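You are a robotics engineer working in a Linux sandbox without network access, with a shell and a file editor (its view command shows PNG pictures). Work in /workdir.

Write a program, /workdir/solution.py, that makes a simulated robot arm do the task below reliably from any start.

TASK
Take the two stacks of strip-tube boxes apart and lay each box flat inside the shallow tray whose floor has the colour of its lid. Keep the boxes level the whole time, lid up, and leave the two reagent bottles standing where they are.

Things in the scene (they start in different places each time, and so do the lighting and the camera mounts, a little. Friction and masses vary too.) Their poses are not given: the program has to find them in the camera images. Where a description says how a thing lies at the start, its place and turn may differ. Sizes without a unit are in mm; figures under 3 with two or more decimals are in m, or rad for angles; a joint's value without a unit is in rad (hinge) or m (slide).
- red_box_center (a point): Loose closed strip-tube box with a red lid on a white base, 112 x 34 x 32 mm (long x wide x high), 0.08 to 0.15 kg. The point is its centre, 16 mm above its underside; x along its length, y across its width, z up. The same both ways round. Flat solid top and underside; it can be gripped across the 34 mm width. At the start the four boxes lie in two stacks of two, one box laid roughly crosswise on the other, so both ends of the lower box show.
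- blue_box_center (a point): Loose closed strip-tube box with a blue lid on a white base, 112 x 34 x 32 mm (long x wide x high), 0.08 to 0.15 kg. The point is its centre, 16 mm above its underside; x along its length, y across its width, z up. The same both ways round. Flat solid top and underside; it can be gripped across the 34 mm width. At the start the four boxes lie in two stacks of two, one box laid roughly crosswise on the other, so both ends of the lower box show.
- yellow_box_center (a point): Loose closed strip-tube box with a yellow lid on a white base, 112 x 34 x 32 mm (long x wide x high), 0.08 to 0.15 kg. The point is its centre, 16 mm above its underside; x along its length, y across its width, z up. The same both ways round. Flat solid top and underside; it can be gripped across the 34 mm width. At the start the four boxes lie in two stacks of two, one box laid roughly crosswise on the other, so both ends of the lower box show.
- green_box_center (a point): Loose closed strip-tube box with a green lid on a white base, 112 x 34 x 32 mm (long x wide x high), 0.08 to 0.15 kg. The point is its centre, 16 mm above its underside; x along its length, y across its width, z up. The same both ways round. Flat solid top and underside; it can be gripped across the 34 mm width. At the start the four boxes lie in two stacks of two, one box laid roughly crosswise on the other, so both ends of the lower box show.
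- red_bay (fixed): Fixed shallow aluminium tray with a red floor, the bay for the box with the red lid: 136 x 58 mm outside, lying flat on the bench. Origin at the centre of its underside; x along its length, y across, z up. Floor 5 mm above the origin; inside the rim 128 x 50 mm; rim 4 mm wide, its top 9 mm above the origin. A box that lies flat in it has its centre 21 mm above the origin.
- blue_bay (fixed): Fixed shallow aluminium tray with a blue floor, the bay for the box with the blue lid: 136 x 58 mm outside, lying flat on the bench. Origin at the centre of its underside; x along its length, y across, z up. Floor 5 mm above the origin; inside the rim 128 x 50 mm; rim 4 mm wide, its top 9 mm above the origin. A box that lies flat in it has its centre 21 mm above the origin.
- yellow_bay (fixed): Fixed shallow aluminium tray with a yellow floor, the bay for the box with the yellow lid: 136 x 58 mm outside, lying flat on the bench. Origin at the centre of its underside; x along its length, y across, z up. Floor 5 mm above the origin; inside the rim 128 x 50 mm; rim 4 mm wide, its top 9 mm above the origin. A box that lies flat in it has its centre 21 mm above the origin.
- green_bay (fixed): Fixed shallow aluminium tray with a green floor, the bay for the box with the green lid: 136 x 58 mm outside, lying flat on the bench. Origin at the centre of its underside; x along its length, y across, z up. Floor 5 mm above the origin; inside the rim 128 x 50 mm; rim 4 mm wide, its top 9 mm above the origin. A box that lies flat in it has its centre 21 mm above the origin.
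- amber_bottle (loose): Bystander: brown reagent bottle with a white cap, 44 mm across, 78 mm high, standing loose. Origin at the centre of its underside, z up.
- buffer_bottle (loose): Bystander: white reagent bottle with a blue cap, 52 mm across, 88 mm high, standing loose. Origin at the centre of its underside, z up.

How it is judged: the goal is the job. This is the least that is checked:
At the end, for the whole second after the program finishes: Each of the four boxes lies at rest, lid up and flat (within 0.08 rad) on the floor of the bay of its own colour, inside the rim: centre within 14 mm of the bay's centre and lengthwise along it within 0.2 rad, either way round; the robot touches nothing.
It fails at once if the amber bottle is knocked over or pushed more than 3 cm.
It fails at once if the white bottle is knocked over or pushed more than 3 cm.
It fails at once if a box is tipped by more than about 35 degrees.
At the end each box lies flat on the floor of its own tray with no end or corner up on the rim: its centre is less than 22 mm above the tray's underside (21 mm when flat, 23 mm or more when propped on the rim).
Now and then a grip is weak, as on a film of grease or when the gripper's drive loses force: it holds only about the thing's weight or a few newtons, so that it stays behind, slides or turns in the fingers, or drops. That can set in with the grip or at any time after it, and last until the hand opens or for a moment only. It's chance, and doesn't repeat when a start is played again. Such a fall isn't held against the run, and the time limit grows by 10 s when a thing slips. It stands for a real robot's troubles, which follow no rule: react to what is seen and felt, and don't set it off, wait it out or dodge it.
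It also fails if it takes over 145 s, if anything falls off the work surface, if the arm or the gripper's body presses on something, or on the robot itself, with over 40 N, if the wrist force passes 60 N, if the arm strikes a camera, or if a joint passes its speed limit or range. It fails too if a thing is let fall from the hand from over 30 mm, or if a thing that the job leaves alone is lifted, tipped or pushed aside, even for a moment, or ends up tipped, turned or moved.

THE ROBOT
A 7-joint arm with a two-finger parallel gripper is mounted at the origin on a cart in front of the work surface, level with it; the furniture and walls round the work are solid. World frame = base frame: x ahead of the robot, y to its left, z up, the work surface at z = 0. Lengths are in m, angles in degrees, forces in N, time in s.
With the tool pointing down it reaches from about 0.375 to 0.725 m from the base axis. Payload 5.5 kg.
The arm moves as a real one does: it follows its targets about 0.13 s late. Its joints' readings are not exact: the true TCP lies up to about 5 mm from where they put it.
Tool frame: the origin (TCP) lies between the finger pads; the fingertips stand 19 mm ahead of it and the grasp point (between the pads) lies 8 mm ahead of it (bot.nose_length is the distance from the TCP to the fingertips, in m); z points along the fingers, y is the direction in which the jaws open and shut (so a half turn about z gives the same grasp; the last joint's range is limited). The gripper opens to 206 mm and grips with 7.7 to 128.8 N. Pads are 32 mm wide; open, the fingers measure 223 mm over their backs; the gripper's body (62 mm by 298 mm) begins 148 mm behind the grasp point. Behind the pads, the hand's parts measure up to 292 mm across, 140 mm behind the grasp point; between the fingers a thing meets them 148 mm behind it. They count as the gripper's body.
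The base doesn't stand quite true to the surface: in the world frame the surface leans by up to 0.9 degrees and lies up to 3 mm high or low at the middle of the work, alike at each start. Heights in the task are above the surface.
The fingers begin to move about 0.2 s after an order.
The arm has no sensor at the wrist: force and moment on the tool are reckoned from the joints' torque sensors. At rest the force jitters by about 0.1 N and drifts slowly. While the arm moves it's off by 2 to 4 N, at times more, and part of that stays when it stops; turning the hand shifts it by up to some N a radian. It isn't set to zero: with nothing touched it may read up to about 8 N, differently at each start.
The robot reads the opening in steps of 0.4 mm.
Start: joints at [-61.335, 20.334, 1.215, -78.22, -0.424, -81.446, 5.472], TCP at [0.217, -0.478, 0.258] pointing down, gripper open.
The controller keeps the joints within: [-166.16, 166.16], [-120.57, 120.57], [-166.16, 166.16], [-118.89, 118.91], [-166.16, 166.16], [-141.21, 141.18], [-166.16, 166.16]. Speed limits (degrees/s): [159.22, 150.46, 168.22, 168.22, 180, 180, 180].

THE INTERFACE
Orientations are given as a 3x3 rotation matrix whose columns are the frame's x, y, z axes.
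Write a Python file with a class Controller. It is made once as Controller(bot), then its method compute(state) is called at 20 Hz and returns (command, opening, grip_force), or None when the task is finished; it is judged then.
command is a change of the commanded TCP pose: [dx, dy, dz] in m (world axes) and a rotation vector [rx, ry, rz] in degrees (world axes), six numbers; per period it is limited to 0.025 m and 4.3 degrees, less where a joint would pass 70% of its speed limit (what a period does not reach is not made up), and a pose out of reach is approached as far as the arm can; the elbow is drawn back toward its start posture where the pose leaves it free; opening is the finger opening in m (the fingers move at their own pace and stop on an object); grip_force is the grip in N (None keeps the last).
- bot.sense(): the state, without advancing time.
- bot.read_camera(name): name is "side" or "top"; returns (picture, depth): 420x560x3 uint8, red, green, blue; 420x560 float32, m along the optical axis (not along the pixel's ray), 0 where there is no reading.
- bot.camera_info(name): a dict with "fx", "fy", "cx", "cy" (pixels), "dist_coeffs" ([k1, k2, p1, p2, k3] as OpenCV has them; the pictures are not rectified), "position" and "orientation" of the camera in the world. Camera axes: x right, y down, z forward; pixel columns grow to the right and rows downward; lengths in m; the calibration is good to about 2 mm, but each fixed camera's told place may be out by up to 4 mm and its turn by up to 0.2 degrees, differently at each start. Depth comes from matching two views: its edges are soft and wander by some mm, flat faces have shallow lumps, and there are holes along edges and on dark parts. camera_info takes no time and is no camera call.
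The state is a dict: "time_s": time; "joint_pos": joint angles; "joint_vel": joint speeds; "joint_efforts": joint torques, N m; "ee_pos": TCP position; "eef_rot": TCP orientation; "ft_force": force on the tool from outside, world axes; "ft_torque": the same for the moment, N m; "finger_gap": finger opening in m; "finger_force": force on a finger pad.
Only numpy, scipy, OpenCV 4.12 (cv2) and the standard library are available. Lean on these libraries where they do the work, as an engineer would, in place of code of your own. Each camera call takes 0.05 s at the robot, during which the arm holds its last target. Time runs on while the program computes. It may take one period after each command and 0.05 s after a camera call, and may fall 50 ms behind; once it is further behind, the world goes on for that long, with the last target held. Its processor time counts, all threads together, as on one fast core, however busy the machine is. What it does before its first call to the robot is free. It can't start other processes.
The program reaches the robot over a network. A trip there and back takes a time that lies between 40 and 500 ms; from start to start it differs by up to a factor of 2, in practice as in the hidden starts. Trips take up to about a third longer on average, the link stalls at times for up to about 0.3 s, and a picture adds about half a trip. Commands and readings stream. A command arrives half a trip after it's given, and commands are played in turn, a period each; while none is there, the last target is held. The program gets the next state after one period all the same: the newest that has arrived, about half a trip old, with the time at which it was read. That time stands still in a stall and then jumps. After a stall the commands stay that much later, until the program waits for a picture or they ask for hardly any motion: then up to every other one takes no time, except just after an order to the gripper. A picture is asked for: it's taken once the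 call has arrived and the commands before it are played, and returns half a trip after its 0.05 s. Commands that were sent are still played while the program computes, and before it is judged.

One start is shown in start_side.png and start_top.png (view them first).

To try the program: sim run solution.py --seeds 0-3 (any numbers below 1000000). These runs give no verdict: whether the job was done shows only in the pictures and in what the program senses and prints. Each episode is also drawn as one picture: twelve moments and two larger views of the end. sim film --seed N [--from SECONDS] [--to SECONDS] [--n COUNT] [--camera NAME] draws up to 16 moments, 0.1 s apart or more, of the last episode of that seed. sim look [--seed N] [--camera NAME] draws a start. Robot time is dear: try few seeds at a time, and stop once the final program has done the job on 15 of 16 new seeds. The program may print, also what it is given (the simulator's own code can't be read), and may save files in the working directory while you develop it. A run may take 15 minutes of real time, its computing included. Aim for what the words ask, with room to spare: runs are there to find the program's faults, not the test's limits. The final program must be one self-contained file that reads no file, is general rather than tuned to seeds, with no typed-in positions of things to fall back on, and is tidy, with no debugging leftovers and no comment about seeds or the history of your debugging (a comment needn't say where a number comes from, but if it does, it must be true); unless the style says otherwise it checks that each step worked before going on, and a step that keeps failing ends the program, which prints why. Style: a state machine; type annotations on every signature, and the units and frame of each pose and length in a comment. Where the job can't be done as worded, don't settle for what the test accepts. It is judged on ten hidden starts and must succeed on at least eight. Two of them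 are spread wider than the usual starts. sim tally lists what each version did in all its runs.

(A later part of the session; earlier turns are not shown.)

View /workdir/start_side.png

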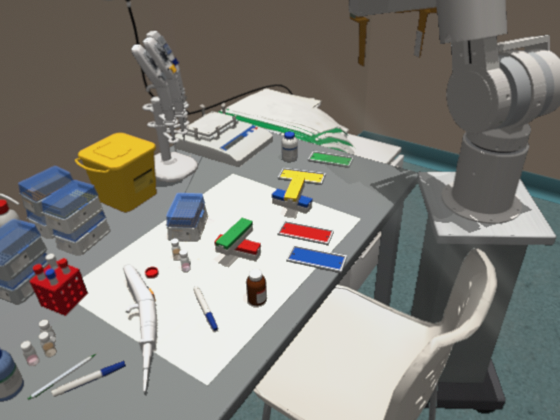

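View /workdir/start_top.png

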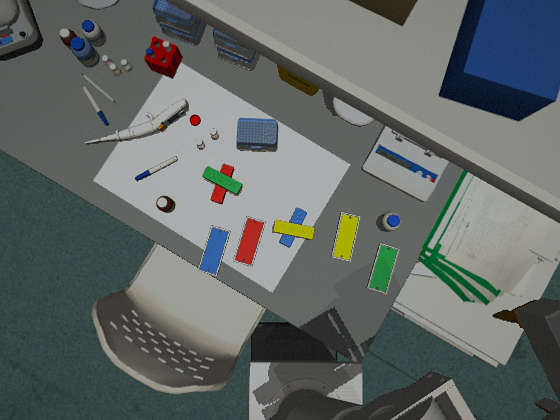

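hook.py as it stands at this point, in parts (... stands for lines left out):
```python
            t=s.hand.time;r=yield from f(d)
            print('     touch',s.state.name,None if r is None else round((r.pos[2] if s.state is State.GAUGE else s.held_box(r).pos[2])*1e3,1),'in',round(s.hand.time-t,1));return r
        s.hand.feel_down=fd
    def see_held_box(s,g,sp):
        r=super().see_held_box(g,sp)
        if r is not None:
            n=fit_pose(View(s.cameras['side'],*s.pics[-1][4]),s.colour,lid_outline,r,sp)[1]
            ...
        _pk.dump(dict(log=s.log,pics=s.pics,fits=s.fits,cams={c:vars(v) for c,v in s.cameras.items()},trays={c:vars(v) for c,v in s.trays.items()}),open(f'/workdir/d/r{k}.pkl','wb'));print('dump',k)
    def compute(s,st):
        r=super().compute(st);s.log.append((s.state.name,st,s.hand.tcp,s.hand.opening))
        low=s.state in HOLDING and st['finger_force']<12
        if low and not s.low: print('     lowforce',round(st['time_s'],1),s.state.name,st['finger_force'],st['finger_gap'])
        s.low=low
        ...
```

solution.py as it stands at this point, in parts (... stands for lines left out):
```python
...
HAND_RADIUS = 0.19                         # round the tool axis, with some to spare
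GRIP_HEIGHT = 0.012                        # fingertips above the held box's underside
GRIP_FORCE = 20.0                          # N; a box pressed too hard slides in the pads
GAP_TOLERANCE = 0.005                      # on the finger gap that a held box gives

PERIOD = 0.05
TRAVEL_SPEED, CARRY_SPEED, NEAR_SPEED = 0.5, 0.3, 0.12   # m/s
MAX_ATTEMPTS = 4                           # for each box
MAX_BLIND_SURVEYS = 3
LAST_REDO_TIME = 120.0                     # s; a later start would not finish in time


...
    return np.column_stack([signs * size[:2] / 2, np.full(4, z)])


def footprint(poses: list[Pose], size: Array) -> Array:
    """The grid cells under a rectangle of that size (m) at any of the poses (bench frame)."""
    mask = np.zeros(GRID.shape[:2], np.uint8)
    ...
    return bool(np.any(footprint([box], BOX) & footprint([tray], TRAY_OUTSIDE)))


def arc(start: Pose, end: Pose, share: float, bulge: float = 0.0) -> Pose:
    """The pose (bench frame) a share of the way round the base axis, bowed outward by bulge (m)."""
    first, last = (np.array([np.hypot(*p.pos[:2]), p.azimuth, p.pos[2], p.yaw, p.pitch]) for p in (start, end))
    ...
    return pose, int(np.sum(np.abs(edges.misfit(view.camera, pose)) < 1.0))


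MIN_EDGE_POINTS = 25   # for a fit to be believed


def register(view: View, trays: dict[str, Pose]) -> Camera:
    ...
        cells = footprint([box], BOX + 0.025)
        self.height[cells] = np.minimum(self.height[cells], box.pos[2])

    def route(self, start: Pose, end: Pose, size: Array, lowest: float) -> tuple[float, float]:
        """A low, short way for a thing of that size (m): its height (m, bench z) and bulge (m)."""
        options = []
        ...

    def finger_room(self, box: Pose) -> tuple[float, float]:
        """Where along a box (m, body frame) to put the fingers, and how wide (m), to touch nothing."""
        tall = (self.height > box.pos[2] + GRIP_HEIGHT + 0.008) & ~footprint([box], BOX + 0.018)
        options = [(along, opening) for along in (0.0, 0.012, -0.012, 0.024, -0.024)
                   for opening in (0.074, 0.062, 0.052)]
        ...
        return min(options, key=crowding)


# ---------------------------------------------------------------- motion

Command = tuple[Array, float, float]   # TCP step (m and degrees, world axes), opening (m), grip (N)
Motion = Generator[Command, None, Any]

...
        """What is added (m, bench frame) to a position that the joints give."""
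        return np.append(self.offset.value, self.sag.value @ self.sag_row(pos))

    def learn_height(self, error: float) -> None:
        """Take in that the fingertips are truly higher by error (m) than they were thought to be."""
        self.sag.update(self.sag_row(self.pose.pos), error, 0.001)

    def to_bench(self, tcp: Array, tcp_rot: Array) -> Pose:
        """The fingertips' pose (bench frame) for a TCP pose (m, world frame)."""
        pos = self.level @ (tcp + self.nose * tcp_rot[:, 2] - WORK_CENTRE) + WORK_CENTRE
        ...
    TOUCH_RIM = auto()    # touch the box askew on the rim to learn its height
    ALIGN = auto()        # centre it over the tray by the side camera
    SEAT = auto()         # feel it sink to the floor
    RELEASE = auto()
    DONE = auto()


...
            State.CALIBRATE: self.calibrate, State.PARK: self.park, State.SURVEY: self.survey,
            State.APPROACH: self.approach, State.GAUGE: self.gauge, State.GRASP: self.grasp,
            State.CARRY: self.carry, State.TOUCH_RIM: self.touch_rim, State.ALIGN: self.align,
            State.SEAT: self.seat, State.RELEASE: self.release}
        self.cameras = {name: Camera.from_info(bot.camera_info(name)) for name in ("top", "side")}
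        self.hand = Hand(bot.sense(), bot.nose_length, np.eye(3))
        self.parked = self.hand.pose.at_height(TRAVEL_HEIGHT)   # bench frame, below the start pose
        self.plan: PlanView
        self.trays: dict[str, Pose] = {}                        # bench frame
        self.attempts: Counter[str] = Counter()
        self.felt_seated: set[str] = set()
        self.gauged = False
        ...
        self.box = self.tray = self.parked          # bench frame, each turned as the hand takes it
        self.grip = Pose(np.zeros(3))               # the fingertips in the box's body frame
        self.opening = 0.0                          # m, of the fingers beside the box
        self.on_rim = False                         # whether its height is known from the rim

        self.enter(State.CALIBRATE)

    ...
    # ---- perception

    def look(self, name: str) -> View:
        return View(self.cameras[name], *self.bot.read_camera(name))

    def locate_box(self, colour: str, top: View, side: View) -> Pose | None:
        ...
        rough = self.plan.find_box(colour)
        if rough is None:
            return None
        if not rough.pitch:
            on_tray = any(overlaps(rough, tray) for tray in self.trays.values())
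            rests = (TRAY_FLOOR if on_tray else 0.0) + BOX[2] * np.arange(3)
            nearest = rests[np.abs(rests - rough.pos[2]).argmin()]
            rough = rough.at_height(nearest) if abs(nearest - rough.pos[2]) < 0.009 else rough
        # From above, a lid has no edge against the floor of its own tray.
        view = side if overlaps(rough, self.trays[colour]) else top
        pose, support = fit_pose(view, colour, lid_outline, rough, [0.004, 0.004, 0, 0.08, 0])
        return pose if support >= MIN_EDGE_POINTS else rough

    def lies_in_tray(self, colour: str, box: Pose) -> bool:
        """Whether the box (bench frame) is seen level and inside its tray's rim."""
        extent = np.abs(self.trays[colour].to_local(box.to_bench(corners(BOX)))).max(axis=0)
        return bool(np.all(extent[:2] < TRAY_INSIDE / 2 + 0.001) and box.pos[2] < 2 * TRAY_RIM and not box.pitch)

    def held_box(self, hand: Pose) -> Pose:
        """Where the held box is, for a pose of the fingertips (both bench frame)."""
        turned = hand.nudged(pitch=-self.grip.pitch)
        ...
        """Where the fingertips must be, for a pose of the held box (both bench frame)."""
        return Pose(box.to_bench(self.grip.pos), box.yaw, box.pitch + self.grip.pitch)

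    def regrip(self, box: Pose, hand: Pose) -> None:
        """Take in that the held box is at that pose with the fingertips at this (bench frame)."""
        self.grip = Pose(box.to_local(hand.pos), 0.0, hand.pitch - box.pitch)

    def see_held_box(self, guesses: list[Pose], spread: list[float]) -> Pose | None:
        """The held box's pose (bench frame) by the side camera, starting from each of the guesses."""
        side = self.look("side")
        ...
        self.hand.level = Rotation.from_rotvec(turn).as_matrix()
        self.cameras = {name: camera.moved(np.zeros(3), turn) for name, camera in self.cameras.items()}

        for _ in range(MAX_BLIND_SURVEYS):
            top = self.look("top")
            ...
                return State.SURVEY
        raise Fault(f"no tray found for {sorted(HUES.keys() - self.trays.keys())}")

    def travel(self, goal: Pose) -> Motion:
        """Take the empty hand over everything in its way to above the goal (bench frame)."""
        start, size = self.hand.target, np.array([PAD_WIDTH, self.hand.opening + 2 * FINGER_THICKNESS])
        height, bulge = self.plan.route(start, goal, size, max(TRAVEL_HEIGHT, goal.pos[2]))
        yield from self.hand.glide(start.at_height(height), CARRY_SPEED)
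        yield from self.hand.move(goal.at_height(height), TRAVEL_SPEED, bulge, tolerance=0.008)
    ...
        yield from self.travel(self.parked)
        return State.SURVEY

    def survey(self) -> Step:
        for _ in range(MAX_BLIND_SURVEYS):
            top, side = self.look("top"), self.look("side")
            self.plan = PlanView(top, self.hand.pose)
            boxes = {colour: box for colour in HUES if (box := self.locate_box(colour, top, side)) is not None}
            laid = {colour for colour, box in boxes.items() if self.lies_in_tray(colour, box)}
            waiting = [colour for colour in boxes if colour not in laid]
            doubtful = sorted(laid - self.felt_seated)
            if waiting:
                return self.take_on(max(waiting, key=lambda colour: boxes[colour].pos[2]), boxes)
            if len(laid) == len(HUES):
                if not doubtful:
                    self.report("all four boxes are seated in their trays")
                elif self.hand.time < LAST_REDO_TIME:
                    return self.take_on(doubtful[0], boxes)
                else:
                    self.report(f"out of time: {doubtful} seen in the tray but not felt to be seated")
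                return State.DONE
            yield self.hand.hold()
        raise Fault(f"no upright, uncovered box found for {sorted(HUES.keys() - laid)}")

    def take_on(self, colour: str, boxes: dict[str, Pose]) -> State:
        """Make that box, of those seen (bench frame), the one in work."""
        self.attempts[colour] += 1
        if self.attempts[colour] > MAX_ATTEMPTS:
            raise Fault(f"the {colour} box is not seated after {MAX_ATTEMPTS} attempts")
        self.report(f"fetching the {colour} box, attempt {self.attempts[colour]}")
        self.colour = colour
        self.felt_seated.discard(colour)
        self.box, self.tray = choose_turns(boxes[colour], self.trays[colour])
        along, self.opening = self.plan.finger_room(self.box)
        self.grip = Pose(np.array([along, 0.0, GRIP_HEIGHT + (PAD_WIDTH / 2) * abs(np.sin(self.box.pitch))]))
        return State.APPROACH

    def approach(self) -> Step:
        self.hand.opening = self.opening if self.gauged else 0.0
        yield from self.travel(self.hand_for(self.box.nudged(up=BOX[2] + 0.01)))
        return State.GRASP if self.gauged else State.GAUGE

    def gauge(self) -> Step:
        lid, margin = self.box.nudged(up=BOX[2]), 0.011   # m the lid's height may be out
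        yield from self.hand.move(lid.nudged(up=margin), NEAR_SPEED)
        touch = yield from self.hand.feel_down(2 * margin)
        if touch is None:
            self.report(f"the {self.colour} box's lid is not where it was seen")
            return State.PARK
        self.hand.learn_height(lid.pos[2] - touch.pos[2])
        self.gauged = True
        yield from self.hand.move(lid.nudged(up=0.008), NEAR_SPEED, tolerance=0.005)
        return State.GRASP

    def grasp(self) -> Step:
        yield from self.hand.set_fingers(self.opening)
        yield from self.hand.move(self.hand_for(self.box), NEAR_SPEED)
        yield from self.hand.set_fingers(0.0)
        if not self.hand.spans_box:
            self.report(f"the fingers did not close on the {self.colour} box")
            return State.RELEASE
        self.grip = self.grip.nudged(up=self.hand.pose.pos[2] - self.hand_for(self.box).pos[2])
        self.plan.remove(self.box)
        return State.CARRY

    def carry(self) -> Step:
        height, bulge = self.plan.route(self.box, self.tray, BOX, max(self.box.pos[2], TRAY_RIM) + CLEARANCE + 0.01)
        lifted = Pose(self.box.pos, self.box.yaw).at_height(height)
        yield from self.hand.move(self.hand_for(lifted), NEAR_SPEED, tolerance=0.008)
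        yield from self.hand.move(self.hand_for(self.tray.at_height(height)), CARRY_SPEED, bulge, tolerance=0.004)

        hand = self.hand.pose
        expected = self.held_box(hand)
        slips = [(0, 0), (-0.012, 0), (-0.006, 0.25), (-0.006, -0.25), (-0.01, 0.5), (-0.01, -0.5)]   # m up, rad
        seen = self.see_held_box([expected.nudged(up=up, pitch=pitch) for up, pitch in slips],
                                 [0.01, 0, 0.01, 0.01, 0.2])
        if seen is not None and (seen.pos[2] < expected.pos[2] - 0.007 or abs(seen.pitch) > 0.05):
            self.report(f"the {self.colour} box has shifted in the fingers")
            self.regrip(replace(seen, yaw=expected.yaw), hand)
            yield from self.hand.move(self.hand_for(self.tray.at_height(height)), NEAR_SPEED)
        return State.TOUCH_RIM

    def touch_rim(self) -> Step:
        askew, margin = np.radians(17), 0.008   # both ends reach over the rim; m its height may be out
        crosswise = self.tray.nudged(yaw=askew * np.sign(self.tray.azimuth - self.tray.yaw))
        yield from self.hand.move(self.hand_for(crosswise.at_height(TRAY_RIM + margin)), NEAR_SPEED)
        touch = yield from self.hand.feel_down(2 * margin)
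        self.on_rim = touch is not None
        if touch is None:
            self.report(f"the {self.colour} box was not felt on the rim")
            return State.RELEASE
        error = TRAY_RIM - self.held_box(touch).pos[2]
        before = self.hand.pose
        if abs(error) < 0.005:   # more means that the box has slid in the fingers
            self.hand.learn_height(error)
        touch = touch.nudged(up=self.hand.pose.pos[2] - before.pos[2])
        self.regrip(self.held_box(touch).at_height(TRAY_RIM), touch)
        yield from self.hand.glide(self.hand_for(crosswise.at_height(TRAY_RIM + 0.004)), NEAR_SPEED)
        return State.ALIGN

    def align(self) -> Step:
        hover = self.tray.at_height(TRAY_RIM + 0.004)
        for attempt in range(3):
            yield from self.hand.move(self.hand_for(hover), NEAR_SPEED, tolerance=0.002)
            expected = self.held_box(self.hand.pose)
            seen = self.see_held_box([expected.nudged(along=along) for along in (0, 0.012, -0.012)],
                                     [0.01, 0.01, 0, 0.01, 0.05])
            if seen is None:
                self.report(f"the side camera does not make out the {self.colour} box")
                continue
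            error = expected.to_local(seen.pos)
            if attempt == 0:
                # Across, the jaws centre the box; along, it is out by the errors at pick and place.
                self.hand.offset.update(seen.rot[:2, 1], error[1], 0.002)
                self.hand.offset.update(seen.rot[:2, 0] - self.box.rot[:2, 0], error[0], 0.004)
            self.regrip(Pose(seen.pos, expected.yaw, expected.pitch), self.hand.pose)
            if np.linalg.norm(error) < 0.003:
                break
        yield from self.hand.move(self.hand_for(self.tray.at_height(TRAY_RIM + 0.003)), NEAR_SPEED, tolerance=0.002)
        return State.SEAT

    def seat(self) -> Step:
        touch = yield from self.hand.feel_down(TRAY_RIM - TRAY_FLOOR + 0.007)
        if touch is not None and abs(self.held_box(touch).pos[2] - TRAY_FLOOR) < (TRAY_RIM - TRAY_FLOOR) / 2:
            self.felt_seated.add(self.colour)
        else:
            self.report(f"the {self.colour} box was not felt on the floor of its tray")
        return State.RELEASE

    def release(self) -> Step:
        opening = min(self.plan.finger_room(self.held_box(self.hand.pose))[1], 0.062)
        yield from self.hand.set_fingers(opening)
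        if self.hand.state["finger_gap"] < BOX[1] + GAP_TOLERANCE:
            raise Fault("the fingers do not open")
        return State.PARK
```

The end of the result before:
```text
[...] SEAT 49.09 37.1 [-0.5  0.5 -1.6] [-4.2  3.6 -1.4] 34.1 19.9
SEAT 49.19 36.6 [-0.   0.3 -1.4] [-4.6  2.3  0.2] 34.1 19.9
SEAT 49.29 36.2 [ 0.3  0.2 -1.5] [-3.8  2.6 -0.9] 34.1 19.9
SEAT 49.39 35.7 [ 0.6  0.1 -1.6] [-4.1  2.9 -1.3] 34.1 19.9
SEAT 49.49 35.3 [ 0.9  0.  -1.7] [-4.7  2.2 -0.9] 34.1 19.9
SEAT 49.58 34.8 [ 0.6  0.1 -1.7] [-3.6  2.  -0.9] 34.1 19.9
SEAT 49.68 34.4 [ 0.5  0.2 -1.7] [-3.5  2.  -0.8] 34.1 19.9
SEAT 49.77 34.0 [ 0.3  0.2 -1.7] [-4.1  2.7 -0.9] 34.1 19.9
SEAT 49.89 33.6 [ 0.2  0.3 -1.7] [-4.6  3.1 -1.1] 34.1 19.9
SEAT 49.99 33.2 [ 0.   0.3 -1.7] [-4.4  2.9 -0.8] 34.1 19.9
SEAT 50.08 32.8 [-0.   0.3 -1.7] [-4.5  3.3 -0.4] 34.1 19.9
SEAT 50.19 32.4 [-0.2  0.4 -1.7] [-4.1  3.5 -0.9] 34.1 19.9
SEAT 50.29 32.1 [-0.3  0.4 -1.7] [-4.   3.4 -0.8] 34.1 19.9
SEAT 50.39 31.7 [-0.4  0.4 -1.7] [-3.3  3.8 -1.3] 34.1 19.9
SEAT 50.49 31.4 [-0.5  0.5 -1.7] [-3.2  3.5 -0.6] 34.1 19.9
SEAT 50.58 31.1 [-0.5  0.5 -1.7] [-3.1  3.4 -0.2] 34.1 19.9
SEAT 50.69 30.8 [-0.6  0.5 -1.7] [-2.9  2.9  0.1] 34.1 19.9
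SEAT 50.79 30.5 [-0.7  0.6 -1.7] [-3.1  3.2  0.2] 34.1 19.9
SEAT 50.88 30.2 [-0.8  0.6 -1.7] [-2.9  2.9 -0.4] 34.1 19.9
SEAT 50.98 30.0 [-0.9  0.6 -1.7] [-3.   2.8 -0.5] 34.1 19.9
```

```bash
cd /workdir; python3 - <<'E'
s=open('solution.py').read()
def R(a,b):
    global s
    assert s.count(a)==1,a
    s=s.replace(a,b)
def between(a,b,new):
    global s
    i=s.index(a);j=s.index(b,i) if b else len(s)
    s=s[:i]+new+s[j:]
R("GAP_TOLERANCE = 0.005 ","RELEASE_OPENING = 0.056\nGAP_TOLERANCE = 0.005 ")
R("LAST_REDO_TIME = 120.0                     # s; a later start would not finish in time","LAST_REDO_TIME = 115.0                     # s; a box taken up again later might not be down in time")
R("MAX_ATTEMPTS = 4                           # for each box\nMAX_BLIND_SURVEYS = 3","MAX_ATTEMPTS = 5                           # grasps of each box\nMAX_LOOKS = 3                              # pictures taken of something that does not show")
s=s.replace("MAX_BLIND_SURVEYS","MAX_LOOKS")
R("MIN_EDGE_POINTS = 25   # for a fit to be believed\n\n\n","")
R("LAST_REDO_TIME = 115.0","MIN_EDGE_POINTS = 25                       # for a fit to be believed\nLAST_REDO_TIME = 115.0")
R('''def arc(start''','''def inside(box: Pose, tray: Pose, tolerance: float) -> bool:
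    """Whether a box lies level within a tray's rim (both bench frame), give or take tolerance (m)."""
    extent = np.abs(tray.to_local(box.to_bench(corners(BOX)))).max(axis=0)
    return bool(np.all(extent[:2] < TRAY_INSIDE / 2 + tolerance) and extent[2] < 2 * TRAY_RIM and not box.pitch)


def arc(start''')
R('''    def route(self''','''    def add(self, box: Pose) -> None:
        """Put a box (bench frame) that has been laid down into the heights."""
        self.height[footprint([box], BOX)] = box.pos[2] + BOX[2]

    def crowding(self, pose: Pose, size: Array, ignore: Array | bool = False) -> int:
        """How many cells under a rectangle (m) stand clearly higher than its pose (bench frame)."""
        tall = (self.height > pose.pos[2] + 0.008) & np.logical_not(ignore)
        return max(int(np.sum(tall & footprint([pose], size))) - 3, 0)   # a few may be noise

    def route(self''')
between("        tall = (self.height > box.pos[2] + GRIP_HEIGHT","\n\n# ---------------------------------------------------------------- motion",'''        itself, margin = footprint([box], BOX + 0.018), 0.012
        options = [(along, opening) for along in (0.0, 0.012, -0.012, 0.024, -0.024)
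                   for opening in (0.074, 0.062, 0.052)]
        return min(options, key=lambda option: self.crowding(
            box.nudged(along=option[0], up=GRIP_HEIGHT), finger_size(option[1]) + margin, itself))
''')
R('''def footprint(poses''','''def finger_size(opening: float) -> Array:
    """The rectangle (m, along and across the pads) that the fingers take up at an opening (m)."""
    return np.array([PAD_WIDTH, opening + 2 * FINGER_THICKNESS])


def footprint(poses''')
between("    def learn_height","    def to_bench(self, tcp",'''    def learn_height(self, touch: Pose, error: float) -> Pose:
        """Take in that a pose (bench frame) was truly higher by error (m); returns it as now reckoned."""
        row, before = self.sag_row(touch.pos), self.sag.value
        self.sag.update(row, error, 0.001)
        return touch.nudged(up=row @ (self.sag.value - before))

''')
R("    RELEASE = auto()\n","    REGRIP = auto()       # it has slid in the fingers: take hold afresh where it lies\n    RELEASE = auto()\n")
R("State.SEAT: self.seat, State.RELEASE","State.SEAT: self.seat, State.REGRIP: self.regrip, State.RELEASE")
R("        self.attempts: Counter","        self.waiting: dict[str, Pose] = {}                      # uncovered boxes to fetch, bench frame\n        self.attempts: Counter")
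R("        self.on_rim = False                         # whether its height is known from the rim\n","")
R('''        return View(self.cameras[name], *self.bot.read_camera(name))''','''        """Take a picture, and bring the arm's state up to the time of it."""
        view = View(self.cameras[name], *self.bot.read_camera(name))
        self.hand.state = self.bot.sense()
        return view''')
between("        if not rough.pitch:","        # From above",'''        if not rough.pitch:
            if colour in self.felt_seated or any(inside(rough, tray, 0.004) for tray in self.trays.values()):
                base = TRAY_FLOOR
            else:
                base = TRAY_RIM if any(overlaps(rough, tray) for tray in self.trays.values()) else 0.0
            rests = base + BOX[2] * np.arange(3)   # m, bench z at which a level box can lie here
            nearest = rests[np.abs(rests - rough.pos[2]).argmin()]
            rough = rough.at_height(nearest) if abs(nearest - rough.pos[2]) < 0.01 else rough
''')
between("    def lies_in_tray","    def held_box","")
R("def regrip(self, box: Pose, hand: Pose)","def note_grip(self, box: Pose, hand: Pose)")
between("    def see_held_box","        fits = [",'''    def find_held_box(self, side: View, guesses: list[Pose], spread: list[float]) -> Pose | None:
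        """The held box's pose (bench frame) in a side view, fitted from guesses, likeliest first."""
''')
R('''        start, size = self.hand.target, np.array([PAD_WIDTH, self.hand.opening + 2 * FINGER_THICKNESS])
        height, bulge = self.plan.route(start, goal, size, max(TRAVEL_HEIGHT, goal.pos[2]))''','''        start = self.hand.target
        height, bulge = self.plan.route(start, goal, finger_size(max(self.hand.opening, RELEASE_OPENING)),
                                        max(TRAVEL_HEIGHT, goal.pos[2]))''')
between("    def survey(self)",None,'''    def survey(self) -> Step:
        for _ in range(MAX_LOOKS):
            top, side = self.look("top"), self.look("side")
            self.plan = PlanView(top, self.hand.pose)
            boxes = {colour: box for colour in HUES if (box := self.locate_box(colour, top, side)) is not None}
            seen = {colour for colour, box in boxes.items() if inside(box, self.trays[colour], 0.001)}
            felt = {colour for colour, box in boxes.items()
                    if colour in self.felt_seated and overlaps(box, self.trays[colour])}
            doubtful = sorted(seen ^ felt)
            self.waiting = {colour: box for colour, box in boxes.items() if colour not in seen | felt}
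            if not self.waiting and self.hand.time < LAST_REDO_TIME:
                self.waiting = {colour: boxes[colour] for colour in doubtful}
            if self.waiting:
                return State.APPROACH
            if len(boxes) == len(HUES):
                self.report(f"out of time: not sure that {doubtful} are seated" if doubtful
                            else "all four boxes are seated in their trays")
                return State.DONE
            yield self.hand.hold()
        raise Fault(f"no upright, uncovered box found for {sorted(HUES.keys() - boxes.keys())}")

    def count_attempt(self) -> None:
        self.attempts[self.colour] += 1
        if self.attempts[self.colour] > MAX_ATTEMPTS:
            raise Fault(f"the {self.colour} box is not seated after {MAX_ATTEMPTS} attempts")

    def approach(self) -> Step:
        self.colour = max(self.waiting, key=lambda colour: self.waiting[colour].pos[2])
        self.count_attempt()
        self.report(f"fetching the {self.colour} box")
        self.felt_seated.discard(self.colour)
        self.box, self.tray = choose_turns(self.waiting.pop(self.colour), self.trays[self.colour])
        along, self.opening = self.plan.finger_room(self.box)
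        self.grip = Pose(np.array([along, 0.0, GRIP_HEIGHT]))
        yield from self.travel(self.hand_for(self.box.nudged(up=BOX[2])), self.opening if self.gauged else 0.0)
        return State.GRASP if self.gauged else State.GAUGE

    def gauge(self) -> Step:
        lid, margin = self.box.nudged(up=BOX[2]), 0.010   # bench frame; m its height may be out
        yield from self.hand.move(lid.nudged(up=margin), NEAR_SPEED)
        touch = yield from self.hand.feel_down(2 * margin)
        if touch is None:
            self.report(f"the {self.colour} box's lid is not where it was seen")
            return State.PARK
        self.hand.learn_height(touch, lid.pos[2] - touch.pos[2])
        self.gauged = True
        yield from self.hand.move(lid.nudged(up=0.008), NEAR_SPEED, tolerance=0.005)
        return State.GRASP

    def take_hold(self, opening: float) -> Motion:
        """Close on the box from that opening (m); returns whether it is between the pads."""
        yield from self.hand.set_fingers(opening)
        yield from self.hand.move(self.hand_for(self.box), NEAR_SPEED)
        yield from self.hand.set_fingers(0.0)
        self.grip = self.grip.nudged(up=self.hand.pose.pos[2] - self.hand_for(self.box).pos[2])
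        if not self.hand.spans_box:
            self.report(f"the fingers did not close on the {self.colour} box")
        return self.hand.spans_box

    def grasp(self) -> Step:
        if not (yield from self.take_hold(self.opening)):
            return State.RELEASE
        self.plan.remove(self.box)
        return State.CARRY

    def carry(self) -> Step:
        lowest = max(self.box.pos[2], TRAY_RIM) + CLEARANCE + 0.01   # m, bench z of the underside
        height, bulge = self.plan.route(self.box, self.tray, BOX, lowest)
        lifted, over_tray = Pose(self.box.pos, self.box.yaw).at_height(height), self.tray.at_height(height)
        yield from self.hand.move(self.hand_for(lifted), NEAR_SPEED, tolerance=0.008)
        yield from self.hand.move(self.hand_for(over_tray), CARRY_SPEED, bulge, tolerance=0.004)

        side = self.look("side")
        expected = self.held_box(self.hand.pose)
        slips = [(0, 0), (-0.012, 0), (-0.006, 0.25), (-0.006, -0.25), (-0.01, 0.5), (-0.01, -0.5)]   # m up, rad
        seen = self.find_held_box(side, [expected.nudged(up=up, pitch=pitch) for up, pitch in slips],
                                  [0.01, 0, 0.01, 0.01, 0.2])
        if seen is not None and (seen.pos[2] < expected.pos[2] - 0.005 or abs(seen.pitch) > 0.06):
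            self.report(f"the {self.colour} box hangs lower or turned in the fingers")
            self.note_grip(replace(seen, yaw=expected.yaw), self.hand.pose)
            yield from self.hand.move(self.hand_for(over_tray), NEAR_SPEED)
        return State.TOUCH_RIM

    def touch_rim(self) -> Step:
        askew, margin = np.radians(17), 0.006   # both ends reach over the rim; m its height may be out
        inward = np.copysign(askew, self.tray.azimuth - self.tray.yaw)
        on_rim = min((self.tray.nudged(up=TRAY_RIM, yaw=turn) for turn in (inward, -inward)),
                     key=lambda pose: self.plan.crowding(pose.nudged(up=GRIP_HEIGHT), BOX + CLEARANCE))
        yield from self.hand.move(self.hand_for(on_rim.nudged(up=margin)), NEAR_SPEED)
        touch = yield from self.hand.feel_down(margin + 0.008)
        if touch is None:
            self.report(f"the {self.colour} box was not felt on the rim")
            return State.REGRIP
        error = TRAY_RIM - self.held_box(touch).pos[2]
        if self.attempts[self.colour] == 1 and abs(error) < 0.004:   # otherwise the error is in the grip
            touch = self.hand.learn_height(touch, error)
        self.note_grip(self.held_box(touch).at_height(TRAY_RIM), touch)
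        yield from self.hand.glide(self.hand_for(on_rim.nudged(up=0.004)), NEAR_SPEED)
        return State.ALIGN

    def align(self) -> Step:
        hover, learnt = self.tray.at_height(TRAY_RIM + 0.003), False   # bench frame
        for _ in range(MAX_LOOKS):
            yield from self.hand.move(self.hand_for(hover), NEAR_SPEED, tolerance=0.002)
            side = self.look("side")
            expected = self.held_box(self.hand.pose)
            seen = self.find_held_box(side, [expected.nudged(along=along) for along in (0, 0.012, -0.012)],
                                      [0.01, 0.01, 0, 0.01, 0.05])
            if seen is None:
                self.report(f"the side camera does not make out the {self.colour} box")
                continue
            error = expected.to_local(seen.pos)   # m, body frame
            if self.attempts[self.colour] == 1 and not learnt:
                # Across, the jaws centre the box; along, it is out by the errors at pick and place.
                self.hand.offset.update(seen.rot[:2, 1], error[1], 0.002)
                self.hand.offset.update(seen.rot[:2, 0] - self.box.rot[:2, 0], error[0], 0.004)
                learnt = True
            self.note_grip(Pose(seen.pos, expected.yaw, expected.pitch), self.hand.pose)
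            if np.linalg.norm(error) < 0.005:
                break
        yield from self.hand.move(self.hand_for(hover.nudged(up=-0.001)), NEAR_SPEED, tolerance=0.002)
        return State.SEAT

    def seat(self) -> Step:
        step = TRAY_RIM - TRAY_FLOOR   # m
        touch = yield from self.hand.feel_down(step + 0.006)
        if touch is None or abs(self.held_box(touch).pos[2] - TRAY_FLOOR) > step / 2:
            self.report(f"the {self.colour} box was not felt on the floor of its tray")
            return State.REGRIP if self.hand.time < LAST_REDO_TIME else State.RELEASE
        self.felt_seated.add(self.colour)
        return State.RELEASE

    def regrip(self) -> Step:
        if self.attempts[self.colour] >= MAX_ATTEMPTS:
            return State.RELEASE
        self.count_attempt()
        held = self.held_box(self.hand.pose)
        self.box = Pose(held.pos, held.yaw).at_height((TRAY_FLOOR + TRAY_RIM) / 2)   # it is on one of them
        self.grip = Pose(np.array([self.grip.pos[0], self.grip.pos[1], GRIP_HEIGHT]))
        if not (yield from self.take_hold(RELEASE_OPENING)):
            return State.RELEASE
        yield from self.hand.move(self.hand_for(self.box.at_height(TRAY_RIM + 0.008)), NEAR_SPEED)
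        return State.TOUCH_RIM

    def release(self) -> Step:
        yield from self.hand.set_fingers(max(RELEASE_OPENING, self.hand.state["finger_gap"]))
        if self.hand.state["finger_gap"] < BOX[1] + GAP_TOLERANCE:
            raise Fault("the fingers do not open")
        self.plan.add(self.tray.at_height(TRAY_RIM))
        undisturbed = self.colour in self.felt_seated   # so the last survey still holds
        return State.APPROACH if self.waiting and undisturbed else State.PARK
''')
between("    def travel(self","    def survey",'''    def travel(self, goal: Pose, opening: float) -> Motion:
        """Take the empty hand over everything to above the goal (bench frame), opening it (m) on the way."""
        start, size = self.hand.target, finger_size(max(opening, RELEASE_OPENING))
        height, bulge = self.plan.route(start, goal, size, max(TRAVEL_HEIGHT, goal.pos[2]))
        yield from self.hand.glide(start.at_height(height), CARRY_SPEED)
        if self.hand.pose.pos[2] < height - 0.01:
            yield from self.hand.settle(0.01)
        self.hand.opening = opening
        yield from self.hand.move(goal.at_height(height), TRAVEL_SPEED, bulge, tolerance=0.008)

    def park(self) -> Step:
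        yield from self.travel(self.parked, RELEASE_OPENING)
        return State.SURVEY

''')
R('''        if self.hand.pose.pos[2] < height - 0.01:
            yield from self.hand.settle(0.01)
''','')
open('solution.py','w').write(s)

h=open('hook.py').read()
h=h.replace("def see_held_box(s,g,sp):\n        r=super().see_held_box(g,sp)","def find_held_box(s,v,g,sp):\n        r=super().find_held_box(v,g,sp)")
i=h.index("    def lies_in_tray");j=h.index("    def dump")
h=h[:i]+'''    def locate_box(s,c,a,b):
        b=super().locate_box(c,a,b);t=s.trays[c]
        if b is not None and overlaps(b,t): print('     intray',c,t.to_local(b.pos)*1e3,round(wrap(b.yaw-t.yaw,np.pi),3),round(b.pitch,2))
        elif b is not None: print('     box',c,b.pos*1e3,round(b.yaw,2),round(b.pitch,2),'tray',t.pos*1e3,round(t.yaw,2),s.plan.finger_room(b))
        return b
'''+h[j:]
h=h.replace("st['finger_force']<12","st['finger_force']<17")
open('hook.py','w').write(h)
E
cat solution.py hook.py > dev.py; sim run dev.py --seeds 8-13
```

```text
seed 8: ran (99.73 s, 1.55 s of it while the program computed)
  peaks (forces smoothed over 0.04 s; joint_speed as a share of its limit): {'wrist_N': 28.51, 'joint_speed': 0.4}
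  printed:
         box yellow [668.2  67.9  32. ] -0.16 0.0 tray [446.5 253.    0. ] -0.15 (0.0, 0.074)
         box green [669.3 239.2  32. ] -1.53 0.0 tray [ 488.5 -199.1    0. ] -0.05 (0.0, 0.074)
      2.7 s: fetching the yellow box
         touch GAUGE 61.7 in 3.4
         seen CARRY [ 0.5  0.  -3.1] pitch -0.009 n 72 z 0.062
         touch TOUCH_RIM 7.3 in 2.8
         seen ALIGN [-1.1  6.2  0. ] pitch 0.0 n 74 z 0.013
         seen ALIGN [ 0.2 -0.3 -0. ] pitch -0.0 n 74 z 0.012
         touch SEAT 5.0 in 2.5
     26.2 s: fetching the green box
         touch TOUCH_RIM 5.9 in 2.9
         seen ALIGN [0.  1.5 0. ] pitch -0.005 n 34 z 0.012
         touch SEAT 5.1 in 2.3
         box red [668.7  66.3   0. ] 1.41 0.0 tray [550.7 149.9   0. ] 0.17 (0.0, 0.074)
         intray yellow [ 0.8 -0.4  5. ] -0.002 0.0
         intray green [ 0.8 -5.5  5. ] -0.004 0.0
         box blue [667.6 241.1   0. ] 0.08 0.0 tray [ 405.8 -105.7    0. ] -0.08 (0.0, 0.074)
     47.1 s: fetching the red box
         seen CARRY [ 6.1 -0.   2.6] pitch -0.015 n 71 z 0.044
         touch TOUCH_RIM 7.9 in 2.9
         seen ALIGN [ 6.2 -1.3 -0. ] pitch -0.013 n 71 z 0.012
         seen ALIGN [-0.4 -0.3  0. ] pitch -0.012 n 71 z 0.012
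         touch SEAT 5.0 in 2.8
     67.1 s: fetching the blue box
         lowforce 71.3 CARRY 11.347574293613434 0.034103999999999995
     71.9 s: the blue box has slipped out of the fingers
         intray red [ 0.1 -0.4  5. ] -0.008 0.0
         intray yellow [ 0.8 -0.4  5. ] -0.002 0.0
         intray green [ 0.7 -5.6  5. ] -0.003 0.0
         box blue [666.6 237.3   0. ] 0.07 0.0 tray [ 405.8 -105.7    0. ] -0.08 (0.0, 0.074)
     76.4 s: fetching the blue box
         seen CARRY [3.4 0.  0.9] pitch -0.016 n 44 z 0.062
         touch TOUCH_RIM 8.8 in 2.4
         seen ALIGN [ 2.8 -1.3  0. ] pitch -0.007 n 44 z 0.012
         touch SEAT 5.1 in 2.5
         intray red [ 0.1 -0.5  5. ] -0.003 0.0
         intray yellow [ 0.7 -0.4  5. ] -0.005 0.0
         intray green [ 0.8 -5.5  5. ] -0.003 0.0
         intray blue [ 0.1 -2.7  5. ] -0.008 0.0
     98.1 s: all four boxes are seated in their trays
    dump 42178
seed 9: ran (84.03 s, 1.34 s of it while the program computed)
  peaks (forces smoothed over 0.04 s; joint_speed as a share of its limit): {'wrist_N': 31.93, 'joint_speed': 0.37}
  printed:
         box yellow [720.6 -23.4  32. ] -0.76 0.0 tray [446.  267.9   0. ] -0.26 (0.0, 0.074)
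         box green [605.6 156.4  32. ] -0.73 0.0 tray [446.4 120.5   0. ] 0.17 (0.0, 0.074)
      2.6 s: fetching the yellow box
         touch GAUGE 61.4 in 4.0
         seen CARRY [ 6.5  0.  -4.9] pitch -0.033 n 83 z 0.061
         touch TOUCH_RIM 7.1 in 2.3
         seen ALIGN [ 3.6  8.7 -0. ] pitch -0.005 n 81 z 0.013
         seen ALIGN [-0.9  0.5 -0. ] pitch 0.002 n 80 z 0.012
         touch SEAT 5.1 in 3.0
     27.4 s: fetching the green box
         seen CARRY [-0.7 -0.   5. ] pitch -0.028 n 55 z 0.071
         touch TOUCH_RIM 6.8 in 2.6
         seen ALIGN [-1.1 -3.7  0. ] pitch -0.014 n 60 z 0.013
         touch SEAT 5.2 in 2.2
         box red [603.6 159.6   0. ] 0.84 0.0 tray [ 471.3 -170.9    0. ] 0.16 (0.0, 0.074)
         intray yellow [ 1.4 -0.2  5. ] 0.006 0.0
         intray green [ 0.3 -0.7  5. ] -0.021 0.0
         box blue [721.4 -21.6   0. ] 0.91 0.0 tray [472.2 -74.6   0. ] 0.25 (0.0, 0.074)
     45.9 s: fetching the red box
         seen CARRY [2.3 0.  3. ] pitch -0.018 n 58 z 0.045
         touch TOUCH_RIM 8.0 in 2.4
         seen ALIGN [ 2.  -0.7 -0. ] pitch -0.011 n 59 z 0.013
         touch SEAT 5.0 in 2.4
     63.4 s: fetching the blue box
         seen CARRY [ 1.8 -0.  -0.2] pitch -0.017 n 58 z 0.041
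         touch TOUCH_RIM 9.3 in 2.2
         seen ALIGN [1.6 0.1 0. ] pitch -0.009 n 59 z 0.012
         touch SEAT 4.9 in 2.7
         intray red [-0.7 -2.1  5. ] 0.007 0.0
         intray yellow [ 1.4 -0.3  5. ] 0.003 0.0
         intray green [ 0.4 -0.6  5. ] -0.018 0.0
         intray blue [-0.1 -1.8  5. ] -0.026 0.0
     82.4 s: all four boxes are seated in their trays
    dump 41915
seed 10: ran (82.26 s, 1.25 s of it while the program computed)
  peaks (forces smoothed over 0.04 s; joint_speed as a share of its limit): {'wrist_N': 33.28, 'joint_speed': 0.51}
  printed:
         box yellow [547.1 213.8  32. ] -1.57 0.0 tray [ 557.6 -133.4    0. ] -0.1 (0.0, 0.074)
         box green [698.4  17.8  32. ] 0.96 0.0 tray [555.8 348.5   0. ] 0.26 (0.0, 0.074)
      2.6 s: fetching the yellow box
         touch GAUGE 61.5 in 4.3
         seen CARRY [10.7 -0.  -2.2] pitch -0.006 n 58 z 0.063
         touch TOUCH_RIM 7.2 in 2.4
         seen ALIGN [9.5 7.1 0. ] pitch 0.005 n 57 z 0.012
         seen ALIGN [0.1 1.1 0. ] pitch 0.003 n 59 z 0.013
         touch SEAT 5.0 in 1.8
     25.3 s: fetching the green box
         touch TOUCH_RIM 6.4 in 2.6
     38.0 s: the side camera does not make out the green box
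     38.7 s: the side camera does not make out the green box
     39.0 s: the side camera does not make out the green box
         touch SEAT 5.1 in 2.7
         box red [543.3 214.4   0. ] -0.04 0.0 tray [449.1  -0.4   0. ] -0.21 (0.0, 0.074)
         intray yellow [ 1.4 -1.6  5. ] 0.004 0.0
         intray green [2.7 1.8 5. ] 0.055 0.0
         box blue [703.8  16.3   0. ] -0.64 0.0 tray [516.6 117.7   0. ] 0.21 (0.0, 0.074)
     47.1 s: fetching the red box
         seen CARRY [ 1.1 -0.   1.9] pitch 0.007 n 64 z 0.043
         touch TOUCH_RIM 7.5 in 2.2
         seen ALIGN [ 1.7 -0.6 -0. ] pitch 0.003 n 64 z 0.013
         touch SEAT 5.1 in 2.0
     62.5 s: fetching the blue box
         seen CARRY [-1.5 -0.   2.3] pitch -0.011 n 26 z 0.045
         touch TOUCH_RIM 6.6 in 2.4
         seen ALIGN [ 0.7  1.4 -0. ] pitch -0.013 n 26 z 0.013
         touch SEAT 5.3 in 1.8
         intray red [0.2 0.4 5. ] -0.011 0.0
         intray yellow [ 1.5 -1.9  5. ] -0.012 0.0
         intray green [2.7 1.8 5. ] -0.014 0.0
         intray blue [-0.3  0.7  5. ] 0.034 0.0
     80.6 s: all four boxes are seated in their trays
    dump 43523
seed 11: ran (82.68 s, 1.31 s of it while the program computed)
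  peaks (forces smoothed over 0.04 s; joint_speed as a share of its limit): {'wrist_N': 25.81, 'joint_speed': 0.5}
  printed:
         box yellow [691.1 -37.7  32. ] -0.87 0.0 tray [424.9 -56.4   0. ] 0.01 (0.0, 0.074)
         box green [528.8  72.3  32. ] -0.49 0.0 tray [529.4 348.5   0. ] 0.17 (0.0, 0.074)
      2.5 s: fetching the yellow box
         touch GAUGE 60.7 in 4.0
         seen CARRY [ 0.2  0.  -0.9] pitch -0.008 n 64 z 0.065
         touch TOUCH_RIM 8.4 in 2.0
         seen ALIGN [2.2 2.3 0. ] pitch -0.007 n 64 z 0.012
         touch SEAT 5.0 in 1.8
     23.0 s: fetching the green box
         seen CARRY [-4.3  0.  -1.1] pitch -0.024 n 37 z 0.064
         touch TOUCH_RIM 6.4 in 2.4
         seen ALIGN [-3.   2.5  0. ] pitch -0.012 n 46 z 0.013
         touch SEAT 5.1 in 2.2
         box red [523.8  71.4   0. ] 0.79 0.0 tray [586.7 226.8   0. ] -0.28 (0.0, 0.074)
         intray yellow [ 1.8 -1.   5. ] 0.001 0.0
         intray green [ 0.5 -0.1  5. ] 0.001 0.0
         box blue [691.7 -38.9   0. ] 0.99 0.0 tray [ 470.  -245.3    0. ] -0.22 (0.0, 0.074)
     42.6 s: fetching the red box
         seen CARRY [-0.2  0.  -0.1] pitch 0.002 n 74 z 0.04
         touch TOUCH_RIM 7.9 in 2.8
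         seen ALIGN [-1.   0.1  0. ] pitch 0.006 n 73 z 0.012
         touch SEAT 4.9 in 2.7
     60.8 s: fetching the blue box
         seen CARRY [ 4.1 -0.   1.5] pitch -0.014 n 50 z 0.042
         touch TOUCH_RIM 7.3 in 2.2
         seen ALIGN [ 3.6 -0.1 -0. ] pitch 0.001 n 52 z 0.013
         touch SEAT 5.1 in 2.7
         intray red [1.2 0.2 5. ] -0.003 0.0
         intray yellow [ 1.8 -0.9  5. ] -0.005 0.0
         intray green [ 0.6 -0.2  5. ] -0.004 0.0
         intray blue [ 0.8 -0.8  5. ] 0.003 0.0
     81.0 s: all four boxes are seated in their trays
    dump 42501
seed 12: ran (83.12 s, 1.26 s of it while the program computed)
  peaks (forces smoothed over 0.04 s; joint_speed as a share of its limit): {'wrist_N': 31.54, 'joint_speed': 0.39}
  printed:
         box yellow [599.2 347.   32. ] 1.54 0.0 tray [445.  257.6   0. ] 0.02 (0.0, 0.074)
         box green [668.6 -23.4  32. ] 0.38 0.0 tray [448.4  49.9   0. ] -0.03 (0.0, 0.074)
      2.3 s: fetching the yellow box
         touch GAUGE 61.9 in 4.4
         seen CARRY [-4.2  0.  -4.5] pitch -0.014 n 86 z 0.06
         touch TOUCH_RIM 7.2 in 2.5
         seen ALIGN [-2.4  8.7  0. ] pitch -0.009 n 82 z 0.013
         seen ALIGN [-0.6 -0.1  0. ] pitch -0.013 n 82 z 0.012
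         touch SEAT 5.0 in 2.4
     27.5 s: fetching the green box
         seen CARRY [1.9 0.  1.9] pitch -0.013 n 66 z 0.067
         touch TOUCH_RIM 8.2 in 2.0
         seen ALIGN [ 2.7 -0.9 -0. ] pitch -0.021 n 65 z 0.013
         touch SEAT 5.2 in 2.0
         box red [601.4 349.9   0. ] 0.04 0.0 tray [562.3 138.2   0. ] -0.19 (0.0, 0.074)
         intray yellow [ 0.2 -0.2  5. ] -0.005 0.0
         intray green [-0.8 -0.8  5. ] -0.026 0.0
         box blue [665.2 -19.7   0. ] -1.12 0.0 tray [ 449.7 -159.3    0. ] -0.23 (0.0, 0.074)
     44.6 s: fetching the red box
         seen CARRY [ 2.3 -0.   1. ] pitch -0.003 n 72 z 0.042
         touch TOUCH_RIM 7.5 in 2.0
         seen ALIGN [1.8 1.2 0. ] pitch 0.006 n 71 z 0.011
         touch SEAT 5.1 in 2.6
     62.5 s: fetching the blue box
         seen CARRY [-0.3  0.   2.5] pitch -0.012 n 57 z 0.045
         touch TOUCH_RIM 6.9 in 3.3
         seen ALIGN [ 2.2 -1.  -0. ] pitch 0.001 n 56 z 0.012
         touch SEAT 5.0 in 2.1
         intray red [0.7 0.1 5. ] -0.011 0.0
         intray yellow [ 0.2 -0.2  5. ] -0.006 0.0
         intray green [-0.8 -0.7  5. ] -0.026 0.0
         intray blue [ 1.9 -0.3  5. ] -0.008 0.0
     81.6 s: all four boxes are seated in their trays
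    dump 42841
seed 13: ran (93.02 s, 1.23 s of it while the program computed)
  peaks (forces smoothed over 0.04 s; joint_speed as a share of its limit): {'wrist_N': 33.16, 'joint_speed': 0.5}
  printed:
         box yellow [632.1 226.7  32. ] -0.05 0.0 tray [485.5 104.2   0. ] 0.19 (0.0, 0.074)
         box green [638.5   1.   32. ] 0.35 0.0 tray [445.5 259.    0. ] -0.06 (0.0, 0.074)
      2.9 s: fetching the yellow box
         touch GAUGE 61.6 in 4.7
         seen CARRY [ 1.7 -0.  -0.4] pitch -0.005 n 73 z 0.065
         touch TOUCH_RIM 7.0 in 3.3
         seen ALIGN [2.9 4.3 0. ] pitch 0.004 n 72 z 0.011
         seen ALIGN [-0.4  0.  -0. ] pitch 0.004 n 72 z 0.012
         touch SEAT 5.1 in 2.9
     29.5 s: fetching the green box
         seen CARRY [ 0.8 -0.  -0.5] pitch -0.021 n 80 z 0.064
         touch TOUCH_RIM 7.9 in 2.8
         seen ALIGN [0.6 2.9 0. ] pitch -0.012 n 79 z 0.011
         touch SEAT 5.1 in 2.8
         box red [636.  225.2   0. ] -1.56 0.0 tray [ 450.  -240.8    0. ] -0.14 (0.0, 0.074)
         intray yellow [0.8 0.1 5. ] 0.001 0.0
         intray green [-0.4 -0.3  5. ] -0.012 0.0
         box blue [640.3   0.8   0. ] -1.23 0.0 tray [441.6 -31.6   0. ] -0.3 (0.0, 0.074)
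     51.1 s: fetching the red box
         seen CARRY [ 0.9 -0.   1.2] pitch 0.007 n 56 z 0.06
         touch TOUCH_RIM 8.4 in 3.0
         seen ALIGN [ 1.8 -1.5 -0. ] pitch 0.005 n 55 z 0.012
         touch SEAT 4.9 in 2.6
     71.5 s: fetching the blue box
         seen CARRY [ 0.3 -0.   2.4] pitch 0.003 n 61 z 0.045
         touch TOUCH_RIM 7.5 in 2.8
         seen ALIGN [ 1.6  0.  -0. ] pitch 0.006 n 62 z 0.013
         touch SEAT 5.1 in 2.2
         intray red [ 2.  -1.4  5. ] -0.03 0.0
         intray yellow [0.8 0.1 5. ] 0.001 0.0
         intray green [-0.4 -0.3  5. ] -0.013 0.0
         intray blue [-0.2 -0.9  5. ] 0.004 0.0
     91.4 s: all four boxes are seated in their trays
    dump 44673
seed 8 drawn, picture: /workdir/pics/film_22_8.png
seed 9 drawn, picture: /workdir/pics/film_22_9.png
seed 10 drawn, picture: /workdir/pics/film_22_10.png
seed 11 drawn, picture: /workdir/pics/film_22_11.png
seed 12 drawn, picture: /workdir/pics/film_22_12.png
seed 13 drawn, picture: /workdir/pics/film_22_13.png
6 run
```

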